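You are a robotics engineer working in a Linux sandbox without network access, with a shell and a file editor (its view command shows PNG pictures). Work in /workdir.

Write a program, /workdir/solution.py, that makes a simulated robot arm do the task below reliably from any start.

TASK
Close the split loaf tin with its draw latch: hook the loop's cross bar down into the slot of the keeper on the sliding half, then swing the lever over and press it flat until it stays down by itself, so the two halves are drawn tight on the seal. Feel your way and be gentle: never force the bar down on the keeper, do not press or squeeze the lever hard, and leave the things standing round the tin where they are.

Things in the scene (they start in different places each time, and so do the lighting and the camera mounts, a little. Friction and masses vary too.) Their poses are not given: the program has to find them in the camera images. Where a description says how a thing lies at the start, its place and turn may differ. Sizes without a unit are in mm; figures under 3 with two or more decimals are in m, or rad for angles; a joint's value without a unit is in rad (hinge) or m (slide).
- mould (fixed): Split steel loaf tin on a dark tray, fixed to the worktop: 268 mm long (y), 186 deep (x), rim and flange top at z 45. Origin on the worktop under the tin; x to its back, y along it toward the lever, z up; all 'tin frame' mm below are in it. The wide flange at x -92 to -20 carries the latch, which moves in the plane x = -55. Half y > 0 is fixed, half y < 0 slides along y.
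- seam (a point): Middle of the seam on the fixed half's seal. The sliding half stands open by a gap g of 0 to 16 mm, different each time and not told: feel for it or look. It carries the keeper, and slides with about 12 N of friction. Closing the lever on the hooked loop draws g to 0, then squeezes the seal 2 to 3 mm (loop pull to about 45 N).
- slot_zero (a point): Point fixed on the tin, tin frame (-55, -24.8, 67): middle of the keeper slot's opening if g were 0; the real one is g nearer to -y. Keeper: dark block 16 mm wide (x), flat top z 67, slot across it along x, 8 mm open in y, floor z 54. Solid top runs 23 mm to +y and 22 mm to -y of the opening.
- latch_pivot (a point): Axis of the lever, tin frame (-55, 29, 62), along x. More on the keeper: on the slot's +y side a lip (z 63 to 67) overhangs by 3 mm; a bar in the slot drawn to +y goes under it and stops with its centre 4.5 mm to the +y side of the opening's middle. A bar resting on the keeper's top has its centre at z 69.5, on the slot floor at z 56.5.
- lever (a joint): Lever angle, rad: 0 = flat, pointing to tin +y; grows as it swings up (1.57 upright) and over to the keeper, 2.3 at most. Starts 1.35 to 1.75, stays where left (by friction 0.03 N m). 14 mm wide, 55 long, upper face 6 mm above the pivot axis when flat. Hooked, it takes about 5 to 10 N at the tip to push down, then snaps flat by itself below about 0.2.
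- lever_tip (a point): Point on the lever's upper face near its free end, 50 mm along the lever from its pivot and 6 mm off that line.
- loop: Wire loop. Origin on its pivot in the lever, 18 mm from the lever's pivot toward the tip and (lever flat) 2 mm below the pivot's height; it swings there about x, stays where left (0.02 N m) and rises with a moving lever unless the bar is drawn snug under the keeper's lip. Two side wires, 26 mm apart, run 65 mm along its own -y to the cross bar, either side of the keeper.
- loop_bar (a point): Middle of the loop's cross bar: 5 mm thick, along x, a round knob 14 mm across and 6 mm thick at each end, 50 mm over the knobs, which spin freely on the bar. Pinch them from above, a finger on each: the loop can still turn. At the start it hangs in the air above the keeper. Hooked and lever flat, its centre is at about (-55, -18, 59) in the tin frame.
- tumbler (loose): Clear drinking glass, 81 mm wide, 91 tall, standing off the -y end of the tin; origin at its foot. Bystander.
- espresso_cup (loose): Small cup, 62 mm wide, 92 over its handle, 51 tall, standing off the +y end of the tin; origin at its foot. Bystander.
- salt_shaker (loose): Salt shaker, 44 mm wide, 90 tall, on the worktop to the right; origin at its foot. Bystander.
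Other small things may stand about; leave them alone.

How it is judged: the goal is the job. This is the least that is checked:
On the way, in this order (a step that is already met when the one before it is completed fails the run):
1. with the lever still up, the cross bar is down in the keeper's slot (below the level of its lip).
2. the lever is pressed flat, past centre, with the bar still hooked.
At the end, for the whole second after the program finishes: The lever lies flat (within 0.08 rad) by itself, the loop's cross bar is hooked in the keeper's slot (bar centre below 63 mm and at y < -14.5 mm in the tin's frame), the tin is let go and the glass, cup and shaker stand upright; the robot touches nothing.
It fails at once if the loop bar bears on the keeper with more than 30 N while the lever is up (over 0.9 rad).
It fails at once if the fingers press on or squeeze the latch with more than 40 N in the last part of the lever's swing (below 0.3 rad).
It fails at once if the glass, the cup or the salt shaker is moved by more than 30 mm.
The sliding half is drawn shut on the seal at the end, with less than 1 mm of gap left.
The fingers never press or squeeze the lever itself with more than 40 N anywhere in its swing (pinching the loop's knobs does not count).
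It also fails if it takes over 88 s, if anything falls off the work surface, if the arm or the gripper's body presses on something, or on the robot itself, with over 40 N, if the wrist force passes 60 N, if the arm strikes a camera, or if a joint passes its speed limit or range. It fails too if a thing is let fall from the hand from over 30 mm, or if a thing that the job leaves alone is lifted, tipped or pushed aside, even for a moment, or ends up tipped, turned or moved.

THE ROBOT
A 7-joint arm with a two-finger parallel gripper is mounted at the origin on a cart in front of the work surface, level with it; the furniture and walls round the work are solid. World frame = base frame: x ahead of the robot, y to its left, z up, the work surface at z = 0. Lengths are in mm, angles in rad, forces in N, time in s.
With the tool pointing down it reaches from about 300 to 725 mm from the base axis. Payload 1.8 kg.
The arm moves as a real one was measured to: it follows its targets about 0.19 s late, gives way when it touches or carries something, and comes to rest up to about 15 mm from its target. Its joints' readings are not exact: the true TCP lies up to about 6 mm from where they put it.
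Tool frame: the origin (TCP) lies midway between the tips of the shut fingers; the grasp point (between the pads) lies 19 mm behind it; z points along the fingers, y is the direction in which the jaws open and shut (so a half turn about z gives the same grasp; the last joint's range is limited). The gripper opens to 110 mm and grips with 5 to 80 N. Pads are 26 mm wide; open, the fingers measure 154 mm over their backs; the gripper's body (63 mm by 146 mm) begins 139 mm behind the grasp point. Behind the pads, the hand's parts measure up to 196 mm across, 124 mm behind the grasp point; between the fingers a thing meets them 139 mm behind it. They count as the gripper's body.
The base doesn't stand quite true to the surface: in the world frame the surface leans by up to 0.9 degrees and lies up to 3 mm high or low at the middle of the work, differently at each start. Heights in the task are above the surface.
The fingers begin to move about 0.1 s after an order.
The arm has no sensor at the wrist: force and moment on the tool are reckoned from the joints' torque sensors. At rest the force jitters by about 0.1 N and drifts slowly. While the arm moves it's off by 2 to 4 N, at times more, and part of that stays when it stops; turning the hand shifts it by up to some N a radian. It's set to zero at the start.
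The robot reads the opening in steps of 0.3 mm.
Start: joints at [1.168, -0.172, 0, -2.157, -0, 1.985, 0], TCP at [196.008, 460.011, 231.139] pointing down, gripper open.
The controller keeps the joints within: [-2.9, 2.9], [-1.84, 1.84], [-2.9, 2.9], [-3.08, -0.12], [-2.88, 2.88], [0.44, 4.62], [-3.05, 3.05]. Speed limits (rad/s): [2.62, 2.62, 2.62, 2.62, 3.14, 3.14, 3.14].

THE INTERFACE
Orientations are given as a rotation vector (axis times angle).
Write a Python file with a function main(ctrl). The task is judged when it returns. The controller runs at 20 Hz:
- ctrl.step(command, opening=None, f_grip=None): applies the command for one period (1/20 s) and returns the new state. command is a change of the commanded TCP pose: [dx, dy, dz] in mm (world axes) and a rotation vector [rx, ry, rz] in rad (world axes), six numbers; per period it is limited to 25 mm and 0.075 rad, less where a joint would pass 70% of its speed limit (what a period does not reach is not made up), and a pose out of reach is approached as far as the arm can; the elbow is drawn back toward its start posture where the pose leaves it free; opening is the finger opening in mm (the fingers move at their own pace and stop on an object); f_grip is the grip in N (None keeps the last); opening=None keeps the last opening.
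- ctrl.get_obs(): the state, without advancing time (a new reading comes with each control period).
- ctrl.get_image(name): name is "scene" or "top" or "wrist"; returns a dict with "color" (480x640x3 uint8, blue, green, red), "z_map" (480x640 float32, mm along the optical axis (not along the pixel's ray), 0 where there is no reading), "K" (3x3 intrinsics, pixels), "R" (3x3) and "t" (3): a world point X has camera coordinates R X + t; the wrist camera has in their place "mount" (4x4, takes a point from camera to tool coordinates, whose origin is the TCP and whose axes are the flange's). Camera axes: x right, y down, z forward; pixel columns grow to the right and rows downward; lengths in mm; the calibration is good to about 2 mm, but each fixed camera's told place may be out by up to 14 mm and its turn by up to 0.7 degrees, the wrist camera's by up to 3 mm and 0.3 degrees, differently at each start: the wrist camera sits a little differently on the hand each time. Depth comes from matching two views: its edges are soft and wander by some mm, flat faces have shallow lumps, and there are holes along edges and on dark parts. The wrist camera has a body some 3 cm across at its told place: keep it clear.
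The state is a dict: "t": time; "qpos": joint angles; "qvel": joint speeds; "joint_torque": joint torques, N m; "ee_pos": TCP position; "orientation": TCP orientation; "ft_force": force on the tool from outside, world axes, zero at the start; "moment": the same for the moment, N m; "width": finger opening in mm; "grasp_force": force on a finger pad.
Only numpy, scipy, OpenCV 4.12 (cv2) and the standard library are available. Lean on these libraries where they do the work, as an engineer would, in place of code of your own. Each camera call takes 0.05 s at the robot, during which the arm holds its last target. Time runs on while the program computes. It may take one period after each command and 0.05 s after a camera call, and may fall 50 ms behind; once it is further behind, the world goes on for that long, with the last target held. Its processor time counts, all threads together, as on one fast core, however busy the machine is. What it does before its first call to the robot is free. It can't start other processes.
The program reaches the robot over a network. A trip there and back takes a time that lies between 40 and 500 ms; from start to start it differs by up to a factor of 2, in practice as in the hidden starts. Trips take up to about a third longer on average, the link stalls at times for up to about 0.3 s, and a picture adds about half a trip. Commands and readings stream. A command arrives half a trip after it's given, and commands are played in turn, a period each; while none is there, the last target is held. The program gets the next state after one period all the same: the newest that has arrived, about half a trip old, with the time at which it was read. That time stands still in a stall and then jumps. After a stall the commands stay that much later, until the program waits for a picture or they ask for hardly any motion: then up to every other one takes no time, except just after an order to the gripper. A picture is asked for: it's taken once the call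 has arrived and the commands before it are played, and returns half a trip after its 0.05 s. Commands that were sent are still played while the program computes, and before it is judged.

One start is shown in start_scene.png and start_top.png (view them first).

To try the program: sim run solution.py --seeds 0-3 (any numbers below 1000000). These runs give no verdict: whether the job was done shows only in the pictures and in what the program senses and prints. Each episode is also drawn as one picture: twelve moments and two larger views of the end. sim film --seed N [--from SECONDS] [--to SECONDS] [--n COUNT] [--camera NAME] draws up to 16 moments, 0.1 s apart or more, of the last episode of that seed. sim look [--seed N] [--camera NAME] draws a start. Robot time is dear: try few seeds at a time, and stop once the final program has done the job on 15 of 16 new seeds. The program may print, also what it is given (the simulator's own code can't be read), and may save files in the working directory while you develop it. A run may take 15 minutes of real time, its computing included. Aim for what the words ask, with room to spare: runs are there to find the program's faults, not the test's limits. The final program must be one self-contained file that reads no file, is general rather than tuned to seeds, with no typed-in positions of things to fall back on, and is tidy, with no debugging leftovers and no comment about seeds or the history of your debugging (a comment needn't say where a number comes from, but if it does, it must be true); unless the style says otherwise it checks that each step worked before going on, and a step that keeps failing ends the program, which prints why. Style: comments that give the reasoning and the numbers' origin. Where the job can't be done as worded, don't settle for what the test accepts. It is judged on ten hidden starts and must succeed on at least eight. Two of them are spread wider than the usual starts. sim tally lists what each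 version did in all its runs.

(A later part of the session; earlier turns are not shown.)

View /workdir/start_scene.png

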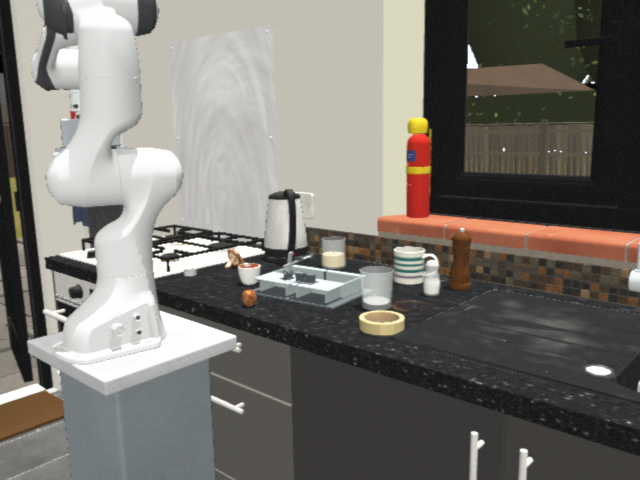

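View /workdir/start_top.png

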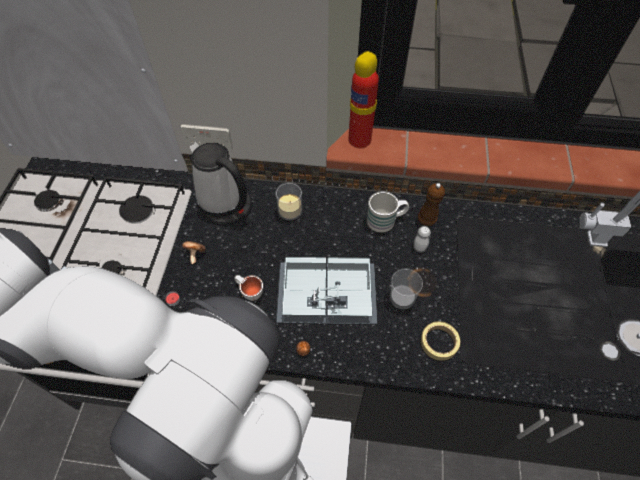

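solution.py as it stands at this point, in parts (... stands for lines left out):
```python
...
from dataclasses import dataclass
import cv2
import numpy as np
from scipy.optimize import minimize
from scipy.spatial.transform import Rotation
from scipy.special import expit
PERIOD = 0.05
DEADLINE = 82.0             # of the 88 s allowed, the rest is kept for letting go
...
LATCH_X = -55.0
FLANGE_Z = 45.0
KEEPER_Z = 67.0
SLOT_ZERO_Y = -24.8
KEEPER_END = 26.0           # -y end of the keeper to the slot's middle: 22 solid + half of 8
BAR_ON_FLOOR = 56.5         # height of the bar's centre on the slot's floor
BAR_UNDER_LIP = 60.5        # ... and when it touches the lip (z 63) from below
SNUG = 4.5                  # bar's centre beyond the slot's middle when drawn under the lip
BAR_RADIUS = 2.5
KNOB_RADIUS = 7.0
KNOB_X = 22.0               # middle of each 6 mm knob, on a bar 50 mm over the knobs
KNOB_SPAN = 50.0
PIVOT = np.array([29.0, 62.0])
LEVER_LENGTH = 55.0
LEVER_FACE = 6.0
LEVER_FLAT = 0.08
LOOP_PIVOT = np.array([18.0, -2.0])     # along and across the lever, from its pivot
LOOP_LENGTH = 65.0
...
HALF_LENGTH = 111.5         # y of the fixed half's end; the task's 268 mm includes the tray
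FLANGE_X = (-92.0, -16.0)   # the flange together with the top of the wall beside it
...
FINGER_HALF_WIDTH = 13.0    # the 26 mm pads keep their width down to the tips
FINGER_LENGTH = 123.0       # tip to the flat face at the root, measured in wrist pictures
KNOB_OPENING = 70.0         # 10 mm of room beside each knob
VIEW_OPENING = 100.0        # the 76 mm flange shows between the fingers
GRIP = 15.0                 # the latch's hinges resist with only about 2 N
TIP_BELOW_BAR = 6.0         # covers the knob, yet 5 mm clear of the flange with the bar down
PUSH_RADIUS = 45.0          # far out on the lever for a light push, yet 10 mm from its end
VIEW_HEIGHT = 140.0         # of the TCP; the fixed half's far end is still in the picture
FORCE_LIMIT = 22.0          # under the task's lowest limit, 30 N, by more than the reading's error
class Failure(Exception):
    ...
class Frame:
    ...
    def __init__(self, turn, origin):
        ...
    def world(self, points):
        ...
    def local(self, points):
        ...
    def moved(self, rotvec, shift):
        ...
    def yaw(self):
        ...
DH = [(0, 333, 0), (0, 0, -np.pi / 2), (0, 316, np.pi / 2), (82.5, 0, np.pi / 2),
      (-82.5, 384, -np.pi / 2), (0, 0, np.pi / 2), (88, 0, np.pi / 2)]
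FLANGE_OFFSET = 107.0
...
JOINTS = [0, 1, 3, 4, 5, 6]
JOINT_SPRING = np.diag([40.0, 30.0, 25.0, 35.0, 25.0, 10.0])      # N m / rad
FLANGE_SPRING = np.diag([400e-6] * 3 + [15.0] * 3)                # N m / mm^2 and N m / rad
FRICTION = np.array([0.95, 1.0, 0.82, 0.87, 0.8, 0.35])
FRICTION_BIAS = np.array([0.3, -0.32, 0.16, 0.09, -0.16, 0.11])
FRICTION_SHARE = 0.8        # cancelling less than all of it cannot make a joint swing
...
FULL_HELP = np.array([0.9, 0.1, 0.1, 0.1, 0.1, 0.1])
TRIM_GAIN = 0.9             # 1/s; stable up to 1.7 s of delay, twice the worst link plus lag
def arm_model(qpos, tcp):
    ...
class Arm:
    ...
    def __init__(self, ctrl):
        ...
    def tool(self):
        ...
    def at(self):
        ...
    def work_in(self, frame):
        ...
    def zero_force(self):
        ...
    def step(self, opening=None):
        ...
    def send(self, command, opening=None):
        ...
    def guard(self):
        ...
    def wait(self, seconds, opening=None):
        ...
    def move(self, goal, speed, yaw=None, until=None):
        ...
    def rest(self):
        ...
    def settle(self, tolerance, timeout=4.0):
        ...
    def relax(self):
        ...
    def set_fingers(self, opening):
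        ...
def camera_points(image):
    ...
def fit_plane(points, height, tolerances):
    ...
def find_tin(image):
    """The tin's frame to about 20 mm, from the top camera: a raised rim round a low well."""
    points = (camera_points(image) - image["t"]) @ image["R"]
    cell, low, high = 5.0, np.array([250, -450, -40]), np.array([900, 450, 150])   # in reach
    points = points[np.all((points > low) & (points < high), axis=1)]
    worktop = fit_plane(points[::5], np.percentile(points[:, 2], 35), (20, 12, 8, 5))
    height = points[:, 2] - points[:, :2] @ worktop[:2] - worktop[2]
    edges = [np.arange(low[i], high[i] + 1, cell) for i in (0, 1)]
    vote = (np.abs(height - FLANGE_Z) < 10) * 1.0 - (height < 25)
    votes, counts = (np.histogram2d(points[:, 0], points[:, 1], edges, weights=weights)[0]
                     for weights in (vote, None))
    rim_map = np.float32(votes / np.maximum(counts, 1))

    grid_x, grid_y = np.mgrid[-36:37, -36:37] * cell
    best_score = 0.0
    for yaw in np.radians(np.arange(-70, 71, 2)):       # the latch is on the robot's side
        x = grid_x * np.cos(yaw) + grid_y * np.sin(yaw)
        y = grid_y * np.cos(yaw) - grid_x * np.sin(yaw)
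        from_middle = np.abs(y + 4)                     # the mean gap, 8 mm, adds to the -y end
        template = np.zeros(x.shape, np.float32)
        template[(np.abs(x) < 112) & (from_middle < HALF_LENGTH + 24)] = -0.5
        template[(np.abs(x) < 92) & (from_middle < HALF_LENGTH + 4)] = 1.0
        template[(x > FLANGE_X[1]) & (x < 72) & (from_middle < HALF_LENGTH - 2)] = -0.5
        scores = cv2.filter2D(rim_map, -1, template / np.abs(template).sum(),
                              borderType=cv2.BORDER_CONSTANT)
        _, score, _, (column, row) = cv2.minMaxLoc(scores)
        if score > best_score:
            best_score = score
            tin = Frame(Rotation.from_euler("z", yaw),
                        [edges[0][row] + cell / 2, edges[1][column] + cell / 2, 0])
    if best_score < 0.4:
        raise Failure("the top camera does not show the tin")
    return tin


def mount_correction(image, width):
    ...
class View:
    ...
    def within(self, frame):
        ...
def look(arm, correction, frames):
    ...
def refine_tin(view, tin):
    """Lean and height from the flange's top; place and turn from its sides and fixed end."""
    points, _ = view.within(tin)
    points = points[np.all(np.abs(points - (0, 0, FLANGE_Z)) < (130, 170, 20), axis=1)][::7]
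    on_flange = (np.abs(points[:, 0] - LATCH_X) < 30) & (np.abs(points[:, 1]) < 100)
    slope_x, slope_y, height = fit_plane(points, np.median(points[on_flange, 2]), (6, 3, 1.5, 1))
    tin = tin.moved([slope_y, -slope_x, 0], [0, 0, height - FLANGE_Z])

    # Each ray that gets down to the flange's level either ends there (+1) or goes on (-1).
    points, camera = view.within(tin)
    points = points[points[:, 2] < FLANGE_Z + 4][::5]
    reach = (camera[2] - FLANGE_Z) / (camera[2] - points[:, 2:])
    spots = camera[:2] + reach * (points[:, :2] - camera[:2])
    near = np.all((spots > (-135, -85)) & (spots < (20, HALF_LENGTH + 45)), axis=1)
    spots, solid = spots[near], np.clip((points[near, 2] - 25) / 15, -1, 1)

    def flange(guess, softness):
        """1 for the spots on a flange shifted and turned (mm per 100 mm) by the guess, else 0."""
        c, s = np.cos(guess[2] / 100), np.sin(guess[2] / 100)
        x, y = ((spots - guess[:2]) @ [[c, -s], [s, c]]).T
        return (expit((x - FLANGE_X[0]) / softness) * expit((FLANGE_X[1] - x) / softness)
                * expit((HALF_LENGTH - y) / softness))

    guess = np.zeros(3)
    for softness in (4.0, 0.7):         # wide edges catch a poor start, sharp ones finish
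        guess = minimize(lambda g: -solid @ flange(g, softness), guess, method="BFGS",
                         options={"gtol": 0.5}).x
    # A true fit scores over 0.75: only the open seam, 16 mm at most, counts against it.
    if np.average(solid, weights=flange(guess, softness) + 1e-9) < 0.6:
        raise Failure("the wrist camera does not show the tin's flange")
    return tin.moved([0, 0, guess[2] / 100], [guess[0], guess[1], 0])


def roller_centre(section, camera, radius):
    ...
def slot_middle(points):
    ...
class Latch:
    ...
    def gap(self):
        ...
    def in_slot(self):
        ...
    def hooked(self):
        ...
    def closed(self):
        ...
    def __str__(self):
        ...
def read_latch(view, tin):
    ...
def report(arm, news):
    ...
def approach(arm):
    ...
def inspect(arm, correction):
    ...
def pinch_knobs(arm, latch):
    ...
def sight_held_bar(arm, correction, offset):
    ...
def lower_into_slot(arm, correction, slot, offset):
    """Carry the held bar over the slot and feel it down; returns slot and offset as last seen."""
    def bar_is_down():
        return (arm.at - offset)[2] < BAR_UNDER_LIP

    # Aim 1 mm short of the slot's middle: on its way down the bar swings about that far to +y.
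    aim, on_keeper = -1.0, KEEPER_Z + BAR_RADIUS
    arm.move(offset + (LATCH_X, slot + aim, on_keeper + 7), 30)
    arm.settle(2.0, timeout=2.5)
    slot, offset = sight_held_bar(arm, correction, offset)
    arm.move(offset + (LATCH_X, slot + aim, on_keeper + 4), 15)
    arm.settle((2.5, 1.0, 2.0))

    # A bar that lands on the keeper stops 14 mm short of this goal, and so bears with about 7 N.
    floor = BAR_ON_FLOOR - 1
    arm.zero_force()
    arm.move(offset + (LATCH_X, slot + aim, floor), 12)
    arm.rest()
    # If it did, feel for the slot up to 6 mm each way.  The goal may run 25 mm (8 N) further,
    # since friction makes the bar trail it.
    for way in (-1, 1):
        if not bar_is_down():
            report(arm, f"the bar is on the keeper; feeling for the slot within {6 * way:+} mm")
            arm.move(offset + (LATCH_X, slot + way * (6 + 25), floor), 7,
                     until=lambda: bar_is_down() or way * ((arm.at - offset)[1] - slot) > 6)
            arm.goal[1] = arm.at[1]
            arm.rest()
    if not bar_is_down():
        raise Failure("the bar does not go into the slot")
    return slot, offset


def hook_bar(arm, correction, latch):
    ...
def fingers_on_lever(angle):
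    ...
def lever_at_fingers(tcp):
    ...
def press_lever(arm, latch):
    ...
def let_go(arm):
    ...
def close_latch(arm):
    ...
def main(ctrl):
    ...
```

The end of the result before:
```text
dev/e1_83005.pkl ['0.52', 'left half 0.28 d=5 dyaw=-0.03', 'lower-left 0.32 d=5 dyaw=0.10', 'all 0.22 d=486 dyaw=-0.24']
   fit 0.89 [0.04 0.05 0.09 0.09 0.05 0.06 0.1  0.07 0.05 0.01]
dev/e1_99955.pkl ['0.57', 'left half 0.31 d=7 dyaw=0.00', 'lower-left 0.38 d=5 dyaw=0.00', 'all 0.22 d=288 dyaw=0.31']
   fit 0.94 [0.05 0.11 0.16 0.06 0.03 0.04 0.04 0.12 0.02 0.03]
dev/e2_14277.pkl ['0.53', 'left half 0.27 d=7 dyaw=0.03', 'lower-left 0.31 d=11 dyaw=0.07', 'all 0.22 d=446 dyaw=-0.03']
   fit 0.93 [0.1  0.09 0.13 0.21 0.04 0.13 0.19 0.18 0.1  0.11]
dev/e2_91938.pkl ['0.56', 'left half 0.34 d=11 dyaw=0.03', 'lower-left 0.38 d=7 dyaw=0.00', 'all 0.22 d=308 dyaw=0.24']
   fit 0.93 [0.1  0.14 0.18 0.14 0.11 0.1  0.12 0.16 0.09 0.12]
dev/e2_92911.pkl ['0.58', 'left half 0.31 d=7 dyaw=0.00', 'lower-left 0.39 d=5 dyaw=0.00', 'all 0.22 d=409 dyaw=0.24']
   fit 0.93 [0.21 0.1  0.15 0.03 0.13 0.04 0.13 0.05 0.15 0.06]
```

```bash
cd /workdir; python3 - <<'E'
s=open('solution.py').read()
s=s.replace("    if best_score < 0.4:\n","    if best_score < 0.25:       # the tin scores 0.55, or 0.3 half hidden; other things 0.22\n")
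s=s.replace("    # A true fit scores over 0.75: only the open seam, 16 mm at most, counts against it.\n","    # A true fit scores about 0.9: only the open seam and the soft edges count against it.\n")
open('solution.py','w').write(s)
E
rm -f dev/L_*; cat solution.py dev/tail.py | sed 's/aim, on_keeper = -1.0,/aim, on_keeper = 4.0,/' > dev/runp.py; cat solution.py dev/tail.py | sed 's/aim, on_keeper = -1.0,/aim, on_keeper = -6.0,/' > dev/runm.py; sim run dev/runp.py --seeds 1; sim run dev/runm.py --seeds 3; for f in dev/L_*.txt; do echo $f; sed -n 13,34p $f; done
```

```text
seed 1: ran (59.39 s, 1.27 s of it while the program computed)
  peaks (forces smoothed over 0.04 s; joint_speed as a share of its limit): {'wrist_N': 11.56, 'joint_speed': 0.22}
  printed:
    9.5 s: gap 12.2 mm, lever 1.45 rad, bar at z 117.2 and +16.3 mm from the slot's middle
    27.2 s: the bar is on the keeper; feeling for the slot within -6 mm
    38.9 s: gap 12.4 mm, lever 1.72 rad, bar at z 56.1 and +5.0 mm from the slot's middle
    57.7 s: gap 0.3 mm, lever -0.00 rad, bar at z 60.0 and +6.4 mm from the slot's middle
    57.7 s: the latch is closed
    tag 567_68 yaw 0.28 corr [1.9 1.9 1. ]
seed 1 drawn, picture: /workdir/pics/film_15_1.png
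1 run
seed 3: ran (51.61 s, 1.12 s of it while the program computed)
  peaks (forces smoothed over 0.04 s; joint_speed as a share of its limit): {'wrist_N': 12.77, 'joint_speed': 0.21}
  printed:
    8.8 s: gap 0.7 mm, lever 1.75 rad, bar at z 103.2 and -7.2 mm from the slot's middle
    20.1 s: the bar is on the keeper; feeling for the slot within -6 mm
    23.0 s: the bar is on the keeper; feeling for the slot within +6 mm
    34.0 s: gap 0.9 mm, lever 0.93 rad, bar at z 56.3 and +4.6 mm from the slot's middle
    50.0 s: gap -0.2 mm, lever -0.00 rad, bar at z 59.9 and +6.7 mm from the slot's middle
    50.0 s: the latch is closed
    tag 597_1 yaw 0.06 corr [ 0.4 -0.1  2. ]
seed 3 drawn, picture: /workdir/pics/film_16_3.png
1 run
dev/L_567_68.txt
 14.9  1.4 move        goal [-55.  -31.4  70.3] err [-0.2 -2.  11.5] F [ 0.2 -0.2  0.3] trim [0.7 0.6 0.5] 
 17.1  2.2 settle      goal [-55.  -31.4  70.3] err [-0.1 -1.9  0.7] F [-0.2 -3.8 -0.4] trim [ 0.9  3.9 -1. ] True
 18.1  1.0 rest        goal [-55.  -31.4  70.3] err [-0.1 -1.3  0.6] F [-0.  -3.7 -0.5] trim [ 0.9  3.9 -1. ] 
   roller [-30.6  77.1]
   slot -35.9
 20.1  0.4 move        goal [-55.  -34.   67.2] err [-0.1  1.3  3.6] F [-0.  -3.7 -0.4] trim [ 0.9  3.9 -1. ] 
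 24.7  4.6 settle      goal [-55.  -34.   67.2] err [-0.2  1.3  0. ] F [ 0.6 -0.8  0.8] trim [ 1.4 -1.1 -1.1] False
 26.2  1.5 move        goal [-55.  -34.   49.2] err [-0.1  0.7 13.7] F [-1.5  1.2  7.5] trim [ 1.4 -1.1 -1.1] 
 27.2  1.0 rest        goal [-55.  -34.   49.2] err [-0.1  0.7 13.5] F [-2.1  1.   9.1] trim [ 1.4 -1.1 -1.1] 
 29.3  2.1 move        goal [-55.  -47.9  49.2] err [-0.3  8.1  2.6] F [-0.3  2.5 -1.2] trim [ 1.4 -1.1 -1.1] 
 30.3  0.9 rest        goal [-55.  -39.8  49.2] err [-0.1  0.   0.5] F [-1.5  2.5  2.2] trim [ 1.4 -1.1 -1.1] 
 30.9  0.6 move        goal [-55.  -33.5  50.2] err [-0.1 -6.1 -0.5] F [-1.4 -0.7  1.7] trim [ 1.4  0.  -1.1] 
 33.3  1.0 rest        goal [-55.  -33.5  50.2] err [ 0.1  0.3 -0.4] F [-1.9 -4.7 -1.9] trim [ 1.4  0.  -1.1] 
 34.3  0.6 set_fingers goal [-54.9 -33.3  49.8] err [ 0.1 -0.5  0.4] F [-6.4  7.8  0.4] trim [0. 0. 0.] 68.62
 35.8  1.5 move        goal [-54.9 -33.3 140. ] err [  1.5  -1.4 -20.9] F [-5.5  9.4  0.6] trim [0. 0. 0.] 
 36.1  0.2 move        goal [-55. -40. 140.] err [ 1.4  5.2 -2.8] F [-0.4 -1.8 -0.7] trim [0. 0. 0.] 
 36.4  0.3 set_fingers goal [-55. -40. 140.] err [1.1 4.4 0.7] F [-0.9 -1.1 -0.3] trim [0. 0. 0.] 99.27999999999999
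 37.4  0.9 rest        goal [-55. -40. 140.] err [-0.3 -0.6  0.2] F [-0.3 -1.9 -0.8] trim [0. 0. 0.] 
   roller [-32.2  56.1]
   slot -37.2
 40.0  1.1 set_fingers goal [-54.9 -39.9 140. ] err [-0.3 -0.6  0.3] F [ 0.4 -2.3 -0.9] trim [0. 0. 0.] 0.876
 40.8  0.8 move        goal [-55.  -11.1 125. ] err [ -1.1 -19.   11.1] F [ 0.9 -1.3 -1.5] trim [0. 0. 0.] 
dev/L_597_1.txt
 13.1  0.9 move        goal [-55.  -30.   69.9] err [-0.5 -5.3 13. ] F [-0.1 -4.4  0.2] trim [ 0.2 -0.1  0.2] 
 14.8  1.7 settle      goal [-55.  -30.   69.9] err [-0.3 -2.   0.1] F [-0.3 -2.7 -1.5] trim [0.6 2.8 0. ] True
 15.7  0.9 rest        goal [-55.  -30.   69.9] err [-0.3 -1.9  0.1] F [-0.3 -2.9 -1.5] trim [0.6 2.8 0. ] 
   roller [-29.8  76.3]
   slot -24.0
 17.1  0.4 move        goal [-55.  -32.1  67.2] err [-0.3  0.1  2.8] F [-0.2 -3.  -1.3] trim [0.6 2.8 0. ] 
 17.6  0.5 settle      goal [-55.  -32.1  67.2] err [-0.4  0.1  1.5] F [ 0.5 -1.1 -1. ] trim [0.6 2.8 0. ] True
 19.1  1.5 move        goal [-55.  -32.1  49.2] err [-0.3  0.8 13.5] F [-0.9 -0.4  8.1] trim [0.6 2.8 0. ] 
 20.1  1.0 rest        goal [-55.  -32.1  49.2] err [-0.3  0.8 13.4] F [-1.3 -0.6  9.6] trim [0.6 2.8 0. ] 
 22.0  1.9 move        goal [-55.  -45.4  49.2] err [-0.3 13.1 13.4] F [-0.6  4.1  8.4] trim [0.6 2.8 0. ] 
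 23.0  1.0 rest        goal [-55.  -32.3  49.2] err [-0.2 -2.2 13.3] F [-1.4 -1.4 10.2] trim [0.6 2.8 0. ] 
 25.5  2.5 move        goal [-55.  -15.3  49.2] err [-0.4 -8.7  4.8] F [ 0.7 -2.8 -0.2] trim [0.6 2.8 0. ] 
 26.5  1.0 rest        goal [-55.  -24.   49.2] err [-0.3  1.5  0.3] F [-1.3 -1.2  2.5] trim [0.6 2.8 0. ] 
 26.7  0.2 move        goal [-55.  -21.6  50.2] err [-0.3 -0.8 -0.7] F [-1.1 -0.7  2.2] trim [0.6 0.  0. ] 
 29.1  0.9 rest        goal [-55.  -21.6  50.2] err [-0.1  0.3 -0.5] F [-1.  -6.2 -1.2] trim [0.6 0.  0. ] 
 30.0  0.4 set_fingers goal [-55.1 -21.3  49.6] err [ 0.1 -0.5  0.1] F [-0.7 -3.5 -2.1] trim [0. 0. 0.] 68.912
 31.5  1.5 move        goal [-55.1 -21.3 140. ] err [  1.5  -0.8 -14.2] F [-1.7 -2.3 -1.8] trim [0. 0. 0.] 
 31.8  0.3 move        goal [-55. -40. 140.] err [ 1.3 17.8  0.3] F [-0.4 -2.   0.7] trim [0. 0. 0.] 
 32.0  0.2 set_fingers goal [-55. -40. 140.] err [ 0.7 12.5  0.7] F [0.8 0.8 0. ] trim [0. 0. 0.] 99.86399999999999
 33.0  1.0 rest        goal [-55. -40. 140.] err [-0.2  0.1  0.2] F [-1.9 -1.  -0.6] trim [0. 0. 0.] 
   roller [-21.   56.3]
   slot -25.7
```

```bash
cd /workdir; sed -i 's/and so bears with about 7 N\./and so bears with about 10 N./' solution.py; cat solution.py; awk 'length>100{print FILENAME": "FNR}' solution.py
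```

```text
"""Close the split loaf tin with its draw latch.

The top camera finds the tin roughly.  The wrist camera, held on the keeper's side where it
sees keeper, bar and lever at once, does the rest.  The program looks at the latch and does
what is still missing, until a look shows it closed:

  not hooked:  pinch the knobs, feel the bar down into the slot, draw it under the lip
  hooked:      push the lever over and flat with the shut finger tips

Units are mm, rad, N and s.  Latch positions are in the tin's frame, as in the task.
"""
from dataclasses import dataclass

import cv2
import numpy as np
from scipy.optimize import minimize
from scipy.spatial.transform import Rotation
from scipy.special import expit

PERIOD = 0.05
DEADLINE = 82.0             # of the 88 s allowed, the rest is kept for letting go

# The tin, from the task's description.
LATCH_X = -55.0
FLANGE_Z = 45.0
KEEPER_Z = 67.0
SLOT_ZERO_Y = -24.8
KEEPER_END = 26.0           # -y end of the keeper to the slot's middle: 22 solid + half of 8
BAR_ON_FLOOR = 56.5         # height of the bar's centre on the slot's floor
BAR_UNDER_LIP = 60.5        # ... and when it touches the lip (z 63) from below
SNUG = 4.5                  # bar's centre beyond the slot's middle when drawn under the lip
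BAR_RADIUS = 2.5
KNOB_RADIUS = 7.0
KNOB_X = 22.0               # middle of each 6 mm knob, on a bar 50 mm over the knobs
KNOB_SPAN = 50.0
PIVOT = np.array([29.0, 62.0])
LEVER_LENGTH = 55.0
LEVER_FACE = 6.0
LEVER_FLAT = 0.08
LOOP_PIVOT = np.array([18.0, -2.0])     # along and across the lever, from its pivot
LOOP_LENGTH = 65.0
# Measured in wrist pictures.
HALF_LENGTH = 111.5         # y of the fixed half's end; the task's 268 mm includes the tray
FLANGE_X = (-92.0, -16.0)   # the flange together with the top of the wall beside it

# The hand.
FINGER_HALF_WIDTH = 13.0    # the 26 mm pads keep their width down to the tips
FINGER_LENGTH = 123.0       # tip to the flat face at the root, measured in wrist pictures
KNOB_OPENING = 70.0         # 10 mm of room beside each knob
VIEW_OPENING = 100.0        # the 76 mm flange shows between the fingers
GRIP = 15.0                 # the latch's hinges resist with only about 2 N
TIP_BELOW_BAR = 6.0         # covers the knob, yet 5 mm clear of the flange with the bar down
PUSH_RADIUS = 45.0          # far out on the lever for a light push, yet 10 mm from its end
VIEW_HEIGHT = 140.0         # of the TCP; the fixed half's far end is still in the picture
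FORCE_LIMIT = 22.0          # under the task's lowest limit, 30 N, by more than the reading's error


class Failure(Exception):
    """A step did not work; the message says why."""


class Frame:
    """A rigid frame, given by its turn and its origin in the world."""

    def __init__(self, turn, origin):
        self.turn, self.origin = turn, np.asarray(origin, float)

    def world(self, points):
        return points @ self.turn.as_matrix().T + self.origin

    def local(self, points):
        return (points - self.origin) @ self.turn.as_matrix()

    def moved(self, rotvec, shift):
        """This frame after a shift and a turn in its own axes."""
        return Frame(self.turn * Rotation.from_rotvec(rotvec), self.world(np.asarray(shift)))

    @property
    def yaw(self):
        return self.turn.as_euler("ZYX")[0]


# ---------------------------------------------------------------------------------- the arm

# Franka's modified DH table (a, d, alpha); the flange lies 107 mm beyond the last frame.
DH = [(0, 333, 0), (0, 0, -np.pi / 2), (0, 316, np.pi / 2), (82.5, 0, np.pi / 2),
      (-82.5, 384, -np.pi / 2), (0, 0, np.pi / 2), (88, 0, np.pi / 2)]
FLANGE_OFFSET = 107.0
# The arm acts as joint springs plus a spring at the flange, with dry friction in each joint.
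# These spring rates reproduce the points at which the joints were seen to stop sliding, and
# the friction and its one-sided part (N m) were measured with small moves both ways.
# Joint 3 is left out: the controller keeps it near 0, so a pose commands just the other six.
JOINTS = [0, 1, 3, 4, 5, 6]
JOINT_SPRING = np.diag([40.0, 30.0, 25.0, 35.0, 25.0, 10.0])      # N m / rad
FLANGE_SPRING = np.diag([400e-6] * 3 + [15.0] * 3)                # N m / mm^2 and N m / rad
FRICTION = np.array([0.95, 1.0, 0.82, 0.87, 0.8, 0.35])
FRICTION_BIAS = np.array([0.3, -0.32, 0.16, 0.09, -0.16, 0.11])
FRICTION_SHARE = 0.8        # cancelling less than all of it cannot make a joint swing
# Spring pull (N m) from which a joint gets that help in full.  Joint 1 gets it with a gain
# below 1: it slides freely while the elbow drifts back, and would swing with the link's delay.
FULL_HELP = np.array([0.9, 0.1, 0.1, 0.1, 0.1, 0.1])
TRIM_GAIN = 0.9             # 1/s; stable up to 1.7 s of delay, twice the worst link plus lag


def arm_model(qpos, tcp):
    """The Jacobian at the TCP and the joints' stiffness matrix."""
    pose, origins, axes = np.eye(4), [], []
    for (a, d, alpha), angle in zip(DH, qpos):
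        ca, sa, c, s = np.cos(alpha), np.sin(alpha), np.cos(angle), np.sin(angle)
        pose = pose @ [[c, -s, 0, a], [s * ca, c * ca, -sa, -sa * d],
                       [s * sa, c * sa, ca, ca * d], [0, 0, 0, 1]]
        origins.append(pose[:3, 3])
        axes.append(pose[:3, 2])
    flange = origins[-1] + FLANGE_OFFSET * axes[-1]
    origins, axes = np.array(origins)[JOINTS], np.array(axes)[JOINTS]
    at_tcp, at_flange = (np.hstack([np.cross(axes, point - origins), axes]).T
                         for point in (tcp, flange))
    return at_tcp, JOINT_SPRING + at_flange.T @ FLANGE_SPRING @ at_flange


class Arm:
    """Steers the downward-pointing tool to goals given in a working frame.

    Left alone, the joints' friction stops the TCP 5 mm or more short.  So each command is the
    goal plus the spring stretch that cancels most of that friction, plus a slow trim for the
    rest.  The arm stays soft (2 to 3 mm per N), which is what makes its touch gentle.
    """

    def __init__(self, ctrl):
        self.ctrl = ctrl
        self.obs = ctrl.get_obs()
        self.frame = Frame(Rotation.identity(), np.zeros(3))
        self.sent = self.tool
        self.goal = self.sent.origin
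        self.yaw = self.sent.yaw
        self.trim = np.zeros(3)
        self.push = np.zeros(3)         # force to exert on top of the springs', working frame
        self.sliding = np.zeros(6)      # -1 to 1: the way each joint has to go
        self.force_zero = None
        self.guarded = True
        self.fresh = True
        self.speed = 0.0

    @property
    def tool(self):
        return Frame(Rotation.from_rotvec(self.obs["orientation"]), self.obs["ee_pos"])

    @property
    def at(self):
        return self.frame.local(self.obs["ee_pos"])

    def work_in(self, frame):
        self.goal = frame.local(self.frame.world(self.goal))
        self.frame = frame

    def zero_force(self):
        self.force_zero = self.obs["ft_force"]

    def step(self, opening=None):
        goal, tool = self.frame.world(self.goal), self.tool
        turn = Rotation.from_euler("ZX", [self.yaw, np.pi])
        jacobian, stiffness = arm_model(self.obs["qpos"], tool.origin)
        error = np.r_[goal - tool.origin, (turn * tool.turn.inv()).as_rotvec()]
        pull = stiffness @ np.linalg.solve(jacobian, error)
        self.sliding += 0.4 * (np.clip(pull / FULL_HELP, -1, 1) - self.sliding)    # no jerks
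        torque = (FRICTION_SHARE * FRICTION * self.sliding + FRICTION_BIAS
                  + jacobian[:3].T @ self.frame.turn.apply(self.push) / 1000)
        stretch = jacobian @ np.linalg.solve(stiffness, torque)
        target = Frame(Rotation.from_rotvec(stretch[3:]) * turn,
                       goal + self.frame.turn.apply(self.trim) + stretch[:3])
        command = np.r_[target.origin - self.sent.origin,
                        (target.turn * self.sent.turn.inv()).as_rotvec()]
        self.sent = target
        self.send(command, opening)

    def send(self, command, opening=None):
        before, self.obs = self.obs, self.ctrl.step(command, opening=opening, f_grip=GRIP)
        elapsed = self.obs["t"] - before["t"]
        self.fresh = elapsed > 0        # the reading stands still while the link stalls
        if self.fresh:
            self.speed = np.linalg.norm(self.obs["ee_pos"] - before["ee_pos"]) / elapsed
        if self.guarded:
            self.guard()

    def guard(self):
        if self.obs["t"] > DEADLINE:
            raise Failure("time is up")
        if self.force_zero is not None:
            force = np.linalg.norm(self.obs["ft_force"] - self.force_zero)
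            if force > FORCE_LIMIT:
                raise Failure(f"the hand met {force:.0f} N")

    def wait(self, seconds, opening=None):
        """Hold the goal until the robot's own clock has run on for this long."""
        end = self.obs["t"] + seconds
        self.step(opening)
        while self.obs["t"] < end:
            self.step()

    def move(self, goal, speed, yaw=None, until=None):
        """Go in a straight line at this mean speed; stop early when until() holds."""
        start, start_yaw = self.goal, self.yaw
        way = np.asarray(goal, float) - start
        swing = 0.0 if yaw is None else yaw - start_yaw
        # The smooth ramp peaks at 1.5 times its mean, so 0.85 rad/s stays under the 1.5 allowed.
        steps = int(max(np.linalg.norm(way) / speed, abs(swing) / 0.85, 0.3) / PERIOD)
        for share in np.linspace(0, 1, steps + 1)[1:]:
            share = share ** 2 * (3 - 2 * share)
            self.goal, self.yaw = start + share * way, start_yaw + share * swing
            self.step()
            if until is not None and until():
                return

    def rest(self):
        """Let the arm arrive, then freeze its target until it stands still."""
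        self.wait(0.4)
        start = self.obs["t"]
        while self.obs["t"] < start + 2.0:
            self.send(np.zeros(6))
            if self.obs["t"] > start + 0.5 and self.fresh and self.speed < 1.5:
                return

    def settle(self, tolerance, timeout=4.0):
        """Trim until the TCP is within the tolerance (one value or one per axis) of the goal."""
        self.wait(0.5)
        end = self.obs["t"] + timeout
        while self.obs["t"] < end:
            error = self.goal - self.at
            if self.fresh:
                if np.all(np.abs(error) < tolerance) and self.speed < 3.0:
                    return True
                self.trim = np.clip(self.trim + TRIM_GAIN * PERIOD * error, -12, 12)
            self.step()
        return False

    def relax(self):
        """Take the load off whatever is touched, without moving."""
        self.goal, self.push, self.trim = self.at, np.zeros(3), np.zeros(3)
        self.force_zero = None

    def set_fingers(self, opening):
        """Order an opening, wait until the fingers get there or stop, and return their width."""
        self.wait(0.2, opening)
        start = since = self.obs["t"]
        width = self.obs["width"]
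        while abs(self.obs["width"] - opening) > 1.5:
            self.step()
            if abs(self.obs["width"] - width) > 0.5:
                since, width = self.obs["t"], self.obs["width"]
            # An order can take 0.9 s to show in the reading over the slowest link.
            if self.obs["t"] > max(since + 0.3, start + 0.9):
                break
        return self.obs["width"]


# ----------------------------------------------------------------------------------- seeing

def camera_points(image):
    """The depth picture as points in the camera's frame."""
    rows, columns = np.nonzero(image["z_map"])
    rays = np.c_[columns, rows, np.ones(len(rows))] @ np.linalg.inv(image["K"]).T
    return rays * image["z_map"][rows, columns, None]


def fit_plane(points, height, tolerances):
    """Fit z = a x + b y + c to the points near a height, in ever narrower bands."""
    design = np.c_[points[:, :2], np.ones(len(points))]
    plane = np.array([0, 0, height])
    for tolerance in tolerances:
        near = np.abs(points[:, 2] - design @ plane) < tolerance
        if near.sum() < 200:
            raise Failure("no flat surface where one should be")
        plane = np.linalg.lstsq(design[near], points[near, 2], rcond=None)[0]
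    return plane


def find_tin(image):
    """The tin's frame to about 20 mm, from the top camera: a raised rim round a low well."""
    points = (camera_points(image) - image["t"]) @ image["R"]
    cell, low, high = 5.0, np.array([250, -450, -40]), np.array([900, 450, 150])   # in reach
    points = points[np.all((points > low) & (points < high), axis=1)]
    worktop = fit_plane(points[::5], np.percentile(points[:, 2], 35), (20, 12, 8, 5))
    height = points[:, 2] - points[:, :2] @ worktop[:2] - worktop[2]
    edges = [np.arange(low[i], high[i] + 1, cell) for i in (0, 1)]
    vote = (np.abs(height - FLANGE_Z) < 10) * 1.0 - (height < 25)
    votes, counts = (np.histogram2d(points[:, 0], points[:, 1], edges, weights=weights)[0]
                     for weights in (vote, None))
    rim_map = np.float32(votes / np.maximum(counts, 1))

    grid_x, grid_y = np.mgrid[-36:37, -36:37] * cell
    best_score = 0.0
    for yaw in np.radians(np.arange(-70, 71, 2)):       # the latch is on the robot's side
        x = grid_x * np.cos(yaw) + grid_y * np.sin(yaw)
        y = grid_y * np.cos(yaw) - grid_x * np.sin(yaw)
        from_middle = np.abs(y + 4)                     # the mean gap, 8 mm, adds to the -y end
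        template = np.zeros(x.shape, np.float32)
        template[(np.abs(x) < 112) & (from_middle < HALF_LENGTH + 24)] = -0.5
        template[(np.abs(x) < 92) & (from_middle < HALF_LENGTH + 4)] = 1.0
        template[(x > FLANGE_X[1]) & (x < 72) & (from_middle < HALF_LENGTH - 2)] = -0.5
        scores = cv2.filter2D(rim_map, -1, template / np.abs(template).sum(),
                              borderType=cv2.BORDER_CONSTANT)
        _, score, _, (column, row) = cv2.minMaxLoc(scores)
        if score > best_score:
            best_score = score
            tin = Frame(Rotation.from_euler("z", yaw),
                        [edges[0][row] + cell / 2, edges[1][column] + cell / 2, 0])
    if best_score < 0.25:       # the tin scores 0.55, or 0.3 half hidden; other things 0.22
        raise Failure("the top camera does not show the tin")
    return tin


def mount_correction(image, width):
    """How far the wrist camera's told place is out, from three flat faces of the open fingers."""
    x, y, z = (camera_points(image) @ image["mount"][:3, :3].T + image["mount"][:3, 3]).T
    tips = (z > -45) & (z < -15)
    pads = [tips & (np.abs(x) < 7) & (np.abs(y - side * width / 2) < 8) for side in (-1, 1)]
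    if min(pad.sum() for pad in pads) < 100:
        raise Failure("the wrist camera does not show both fingers")
    middle = np.mean([np.median(y[pad]) for pad in pads])
    roots = (np.abs(np.abs(y - middle) - width / 2 - 6) < 2.5) & (np.abs(x) < 6) & (z < -110)
    correction = np.array([FINGER_HALF_WIDTH - np.percentile(x[tips], 95), -middle,
< truncated lines 322-324 >
...raise Failure("the fingers are not where the camera's mount puts them")
    return correction


@dataclass
class View:
    """World points from a few wrist pictures, and where the camera was."""
    points: np.ndarray
    camera: np.ndarray

    def within(self, frame):
        return frame.local(self.points), frame.local(self.camera)


def look(arm, correction, frames):
    """Pool several pictures: the depth edges wander differently in each, and average out."""
    clouds = []
    for _ in range(frames):
        image = arm.ctrl.get_image("wrist")
        arm.obs = arm.ctrl.get_obs()
        mount = image["mount"]
        camera = Frame(arm.tool.turn * Rotation.from_matrix(mount[:3, :3]),
                       arm.tool.world(mount[:3, 3] + correction))
        points = camera_points(image)
        clouds.append(camera.world(points[np.abs(points[:, 0]) < 130]))
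    return View(np.vstack(clouds), camera.origin)


def refine_tin(view, tin):
    """Lean and height from the flange's top; place and turn from its sides and fixed end."""
    points, _ = view.within(tin)
    points = points[np.all(np.abs(points - (0, 0, FLANGE_Z)) < (130, 170, 20), axis=1)][::7]
    on_flange = (np.abs(points[:, 0] - LATCH_X) < 30) & (np.abs(points[:, 1]) < 100)
    slope_x, slope_y, height = fit_plane(points, np.median(points[on_flange, 2]), (6, 3, 1.5, 1))
    tin = tin.moved([slope_y, -slope_x, 0], [0, 0, height - FLANGE_Z])

    # Each ray that gets down to the flange's level either ends there (+1) or goes on (-1).
    points, camera = view.within(tin)
    points = points[points[:, 2] < FLANGE_Z + 4][::5]
    reach = (camera[2] - FLANGE_Z) / (camera[2] - points[:, 2:])
    spots = camera[:2] + reach * (points[:, :2] - camera[:2])
    near = np.all((spots > (-135, -85)) & (spots < (20, HALF_LENGTH + 45)), axis=1)
    spots, solid = spots[near], np.clip((points[near, 2] - 25) / 15, -1, 1)

    def flange(guess, softness):
        """1 for the spots on a flange shifted and turned (mm per 100 mm) by the guess, else 0."""
        c, s = np.cos(guess[2] / 100), np.sin(guess[2] / 100)
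        x, y = ((spots - guess[:2]) @ [[c, -s], [s, c]]).T
        return (expit((x - FLANGE_X[0]) / softness) * expit((FLANGE_X[1] - x) / softness)
                * expit((HALF_LENGTH - y) / softness))

    guess = np.zeros(3)
    for softness in (4.0, 0.7):         # wide edges catch a poor start, sharp ones finish
        guess = minimize(lambda g: -solid @ flange(g, softness), guess, method="BFGS",
                         options={"gtol": 0.5}).x
    # A true fit scores about 0.9: only the open seam and the soft edges count against it.
    if np.average(solid, weights=flange(guess, softness) + 1e-9) < 0.6:
        raise Failure("the wrist camera does not show the tin's flange")
    return tin.moved([0, 0, guess[2] / 100], [guess[0], guess[1], 0])


def roller_centre(section, camera, radius):
    """Centre (y, z) of a round part along x, from points (y, z) on it and behind it.

    Soft depth edges trail away from the camera evenly on both sides, so the part's nearest
    cap gives its direction and, with the radius added, its range.
    """
    if len(section) < 40:
        raise Failure("the loop's bar cannot be seen")
    crest = section[section[:, 1] > np.sort(section[:, 1])[-20] - radius]
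    sight = crest.mean(axis=0) - camera[1:]
    sight /= np.linalg.norm(sight)
    section = section[np.linalg.norm(section - crest.mean(axis=0), axis=1) < 2 * radius]
    ranges = (section - camera[1:]) @ sight
    nearest = np.percentile(ranges, 10)
    cap = section[ranges < nearest + radius].mean(axis=0) - camera[1:]
    return camera[1:] + cap / np.linalg.norm(cap) * (nearest + radius)


def slot_middle(points):
    """The slot's y, from the keeper's end wall, which faces the camera and is never hidden."""
    x, y, z = points.T
    wall = y[(np.abs(x - LATCH_X) < 5) & (z > 53) & (z < 62) & (y > -75) & (y < -42)]
    if len(wall) < 20:
        raise Failure("the keeper cannot be seen")
    return np.median(wall[wall < np.percentile(wall, 10) + 4]) + KEEPER_END


@dataclass
class Latch:
    slot: float             # y of the slot's middle
    bar: np.ndarray         # (y, z) of the bar's centre
    lever: float

    @property
    def gap(self):
        return SLOT_ZERO_Y - self.slot

    @property
    def in_slot(self):
        return self.bar[1] < BAR_UNDER_LIP + 2          # a bar on the keeper would be 7 mm higher

    @property
    def hooked(self):
        """In the slot and under the lip; a bar that is clear of the lip reads 1.5 mm at most."""
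        return self.in_slot and self.bar[0] - self.slot > 2

    @property
    def closed(self):
        """The gap is read to about 1 mm, hence that much more than the task's 1 mm."""
        return self.hooked and self.lever < LEVER_FLAT and self.gap < 2

    def __str__(self):
        return (f"gap {self.gap:.1f} mm, lever {self.lever:.2f} rad, bar at z {self.bar[1]:.1f}"
                f" and {self.bar[0] - self.slot:+.1f} mm from the slot's middle")


def read_latch(view, tin):
    """Measure the latch in a view taken between the wide open fingers."""
    points, camera = view.within(tin)
    side, y, z = np.abs(points[:, 0] - LATCH_X), points[:, 1], points[:, 2]
    knobs = (np.abs(side - KNOB_X) < 1.5) & (y > -65) & (y < 20) & (z > 52) & (z < 160)
    bar = roller_centre(points[knobs, 1:], camera, KNOB_RADIUS)

    spokes = points[(side < 4) & (z > PIVOT[1]) & (y > -10), 1:] - PIVOT
    radii = np.linalg.norm(spokes, axis=1)
    outer = (radii > 42) & (radii < LEVER_LENGTH - 2)
    if outer.sum() < 20:
        raise Failure("the lever cannot be seen")
    angles = np.arctan2(spokes[outer, 1], spokes[outer, 0]) - np.arcsin(LEVER_FACE / radii[outer])
    lever = np.median(angles)

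    # Bar and lever were read apart, so the loop's length between them checks both.
    c, s = np.cos(lever), np.sin(lever)
    if abs(np.linalg.norm(PIVOT + [[c, -s], [s, c]] @ LOOP_PIVOT - bar) - LOOP_LENGTH) > 5:
        raise Failure("the bar and the lever as seen do not fit the loop")
    return Latch(slot_middle(points), bar, lever)


# ------------------------------------------------------------------------------------ the job

def report(arm, news):
    print(f"{arm.obs['t']:.1f} s: {news}")


def approach(arm):
    """Go over the tin, find its frame and return the wrist camera's correction."""
    tin = find_tin(arm.ctrl.get_image("top"))
    arm.work_in(tin)
    # Tool x along the tin's -y puts the camera on the keeper's side and the jaws along the bar.
    arm.move([LATCH_X, -45, 220], 200, yaw=tin.yaw - np.pi / 2)
    arm.move([LATCH_X, -45, 175], 80)
    arm.rest()
    correction = mount_correction(arm.ctrl.get_image("wrist"), arm.obs["width"])
    arm.work_in(refine_tin(look(arm, correction, 1), tin))
    return correction


def inspect(arm, correction):
    """Read the latch from just above the lever's reach (z 118), refreshing the tin's frame."""
    arm.zero_force()
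    arm.step(VIEW_OPENING)
    arm.move([LATCH_X, -40, VIEW_HEIGHT], 60, yaw=arm.frame.yaw - np.pi / 2)
    arm.set_fingers(VIEW_OPENING)
    arm.rest()
    for _ in range(3):
        view = look(arm, correction, 4)
        try:
            arm.work_in(refine_tin(view, arm.frame))
            return read_latch(view, arm.frame)
        except Failure as failure:
            report(arm, failure)
        arm.move(arm.goal + (0, -6, 3), 30)     # a slightly different view has different holes
        arm.rest()
    raise Failure("the latch cannot be read")


def pinch_knobs(arm, latch):
    """Take the bar by its knobs; returns the TCP's offset from the bar's centre."""
    bar = np.r_[LATCH_X, latch.bar]
    arm.move([LATCH_X, bar[1], max(bar[2] + 15, arm.goal[2] - 40)], 40)
    arm.step(KNOB_OPENING)
    arm.move(bar - (0, 0, TIP_BELOW_BAR), 35, yaw=arm.frame.yaw - np.pi / 2)
    arm.settle((1.5, 2.0, 1.0))
    if np.any(np.abs(arm.at - arm.goal) > (5, 5, 3)):   # the pads would not cover the knobs
        raise Failure("the hand does not get to the knobs")
    offset = arm.at - bar
    width = arm.set_fingers(KNOB_SPAN - 10)
    if abs(width - (KNOB_SPAN - 2)) > 3:                # the reading is 2 mm short at this grip
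        raise Failure(f"the fingers missed the knobs and stopped at {width:.0f} mm")
    return offset * (0, 1, 1)           # the closing fingers centre the hand on the bar


def sight_held_bar(arm, correction, offset):
    """The slot's y and the TCP's offset from the held bar, anew.

    One close view of both cancels the errors of the camera's mount and of the joints' readings.
    """
    arm.rest()
    points, camera = look(arm, correction, 4).within(arm.frame)
    section = points[np.abs(points[:, 0] - LATCH_X) < 6, 1:]
    held = ((np.linalg.norm(section - (arm.at - offset)[1:], axis=1) < 9)
            & (section[:, 1] > KEEPER_Z + 3))
    bar = roller_centre(section[held], camera, BAR_RADIUS)
    return slot_middle(points), np.r_[0, arm.at[1:] - bar]


def lower_into_slot(arm, correction, slot, offset):
    """Carry the held bar over the slot and feel it down; returns slot and offset as last seen."""
    def bar_is_down():
        return (arm.at - offset)[2] < BAR_UNDER_LIP

    # Aim 1 mm short of the slot's middle: on its way down the bar swings about that far to +y.
    aim, on_keeper = -1.0, KEEPER_Z + BAR_RADIUS
    arm.move(offset + (LATCH_X, slot + aim, on_keeper + 7), 30)
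    arm.settle(2.0, timeout=2.5)
    slot, offset = sight_held_bar(arm, correction, offset)
    arm.move(offset + (LATCH_X, slot + aim, on_keeper + 4), 15)
    arm.settle((2.5, 1.0, 2.0))

    # A bar that lands on the keeper stops 14 mm short of this goal, and so bears with about 10 N.
    floor = BAR_ON_FLOOR - 1
    arm.zero_force()
    arm.move(offset + (LATCH_X, slot + aim, floor), 12)
    arm.rest()
    # If it did, feel for the slot up to 6 mm each way.  The goal may run 25 mm (8 N) further,
    # since friction makes the bar trail it.
    for way in (-1, 1):
        if not bar_is_down():
            report(arm, f"the bar is on the keeper; feeling for the slot within {6 * way:+} mm")
            arm.move(offset + (LATCH_X, slot + way * (6 + 25), floor), 7,
                     until=lambda: bar_is_down() or way * ((arm.at - offset)[1] - slot) > 6)
            arm.goal[1] = arm.at[1]
            arm.rest()
    if not bar_is_down():
        raise Failure("the bar does not go into the slot")
    return slot, offset


def hook_bar(arm, correction, latch):
    """Set the bar down into the slot and draw it under the lip."""
    slot, offset = latch.slot, pinch_knobs(arm, latch)
    if not latch.in_slot:
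        slot, offset = lower_into_slot(arm, correction, slot, offset)

    # The two hinges' friction (0.05 N m) takes 3 to 6 N at the bar, depending on the lever's
    # angle, so 8 N gets it under the lip and leaves too little to move the sliding half (12 N).
    # The push follows the loop's slope of about 1 in 4, to keep the bar from rubbing the floor.
    arm.trim[1] = 0
    arm.move(offset + (LATCH_X, slot + SNUG, BAR_ON_FLOOR), 10)
    for force in np.linspace(0, 8, 30):
        arm.push = force * np.array([0, 1, 0.25])
        arm.step()
    arm.rest()


def fingers_on_lever(angle):
    """TCP position at which the shut fingers' +y side touches the lever at this angle."""
    c, s = np.cos(angle), np.sin(angle)
    radius = LEVER_LENGTH if angle > np.pi / 2 else PUSH_RADIUS
    y, z = radius * c - LEVER_FACE * s, radius * s + LEVER_FACE * c
    # Leaning toward the hand, the lever meets the fingers' side with its end: reach past that.
    z -= radius - PUSH_RADIUS
    return np.array([LATCH_X, PIVOT[0] + y - FINGER_HALF_WIDTH, PIVOT[1] + z])


def lever_at_fingers(tcp):
    """The lever's angle if the fingers touch it here: the inverse of fingers_on_lever."""
    y, z = tcp[1:] + (FINGER_HALF_WIDTH, 0) - PIVOT
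    if y < -LEVER_FACE:
        return np.pi / 2 + np.arcsin(min((-y - LEVER_FACE) / LEVER_LENGTH, 1))
    return np.arctan2(z, y) - np.arcsin(LEVER_FACE / np.hypot(y, z))


def press_lever(arm, latch):
    """Push the lever along its arc until it lies flat."""
    arm.set_fingers(0)
    angle = latch.lever + 0.25          # start 10 mm clear of it
    start = fingers_on_lever(angle)
    arm.move([LATCH_X, start[1], max(start[2], arm.goal[2] - 15)], 40)
    arm.move(start, 40)
    arm.settle((1.0, 2.5, 2.0), timeout=2.5)
    arm.zero_force()

    # The goal leads the lever by 0.3 rad at most, so the push stays square to it and the tips
    # stay put.  When that lead (about 5 N) is not enough, force is added: at 3 N/s, but at half
    # that for the last 0.5 rad, and the goal stops at 0.2 rad, where the lever snaps by itself.
    # That leaves little stretch in the arm to bump the lever with when it lets go.
    force = 0.0
    while (reached := lever_at_fingers(arm.at)) > 0.1:
        if arm.fresh:
            wanted, allowed = angle - 0.35 * PERIOD, max(reached - 0.3, 0.2)
            rate = 3.0 if reached > 0.5 else 1.5
            force = max(force + (rate if wanted < allowed else -rate) * PERIOD, 0)
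            if force > 16:              # the task gives 5 to 10 N at the tip
                raise Failure(f"the lever does not give way at {reached:.2f} rad")
            angle = min(angle, max(wanted, allowed))
            tilt = min(reached, np.pi / 2)
            arm.goal = fingers_on_lever(angle)
            arm.push = force * np.array([0, np.sin(tilt), -np.cos(tilt)])
        arm.step()


def let_go(arm):
    """Unload, free the knobs if they are held, and rise straight up."""
    arm.relax()
    if 20 < arm.obs["width"] < KNOB_OPENING:
        arm.wait(0.4)
        arm.set_fingers(KNOB_OPENING)
    arm.move([*arm.goal[:2], max(VIEW_HEIGHT, arm.goal[2])], 60)


def close_latch(arm):
    """Look, do the step that is missing, and look again; two steps may be repeated in all."""
    correction = approach(arm)
    for steps_left in range(4, -1, -1):
        latch = inspect(arm, correction)
        report(arm, latch)
        if latch.closed:
            return
        # Under 0.6 rad the loop lies almost in line with the lever and cannot draw it back up.
        if latch.lever < 0.6 and not latch.hooked:
            raise Failure("the lever is down but the bar is not hooked")
        if steps_left == 0:
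            raise Failure("the lever does not stay shut" if latch.hooked else
                          "the bar does not stay hooked")
        try:
            if latch.hooked:
                press_lever(arm, latch)
            else:
                hook_bar(arm, correction, latch)
        except Failure as failure:
            report(arm, failure)
        let_go(arm)


def main(ctrl):
    arm = Arm(ctrl)
    try:
        close_latch(arm)
        report(arm, "the latch is closed")
    except Failure as failure:
        report(arm, f"giving up: {failure}")
        arm.guarded = False
        let_go(arm)
```

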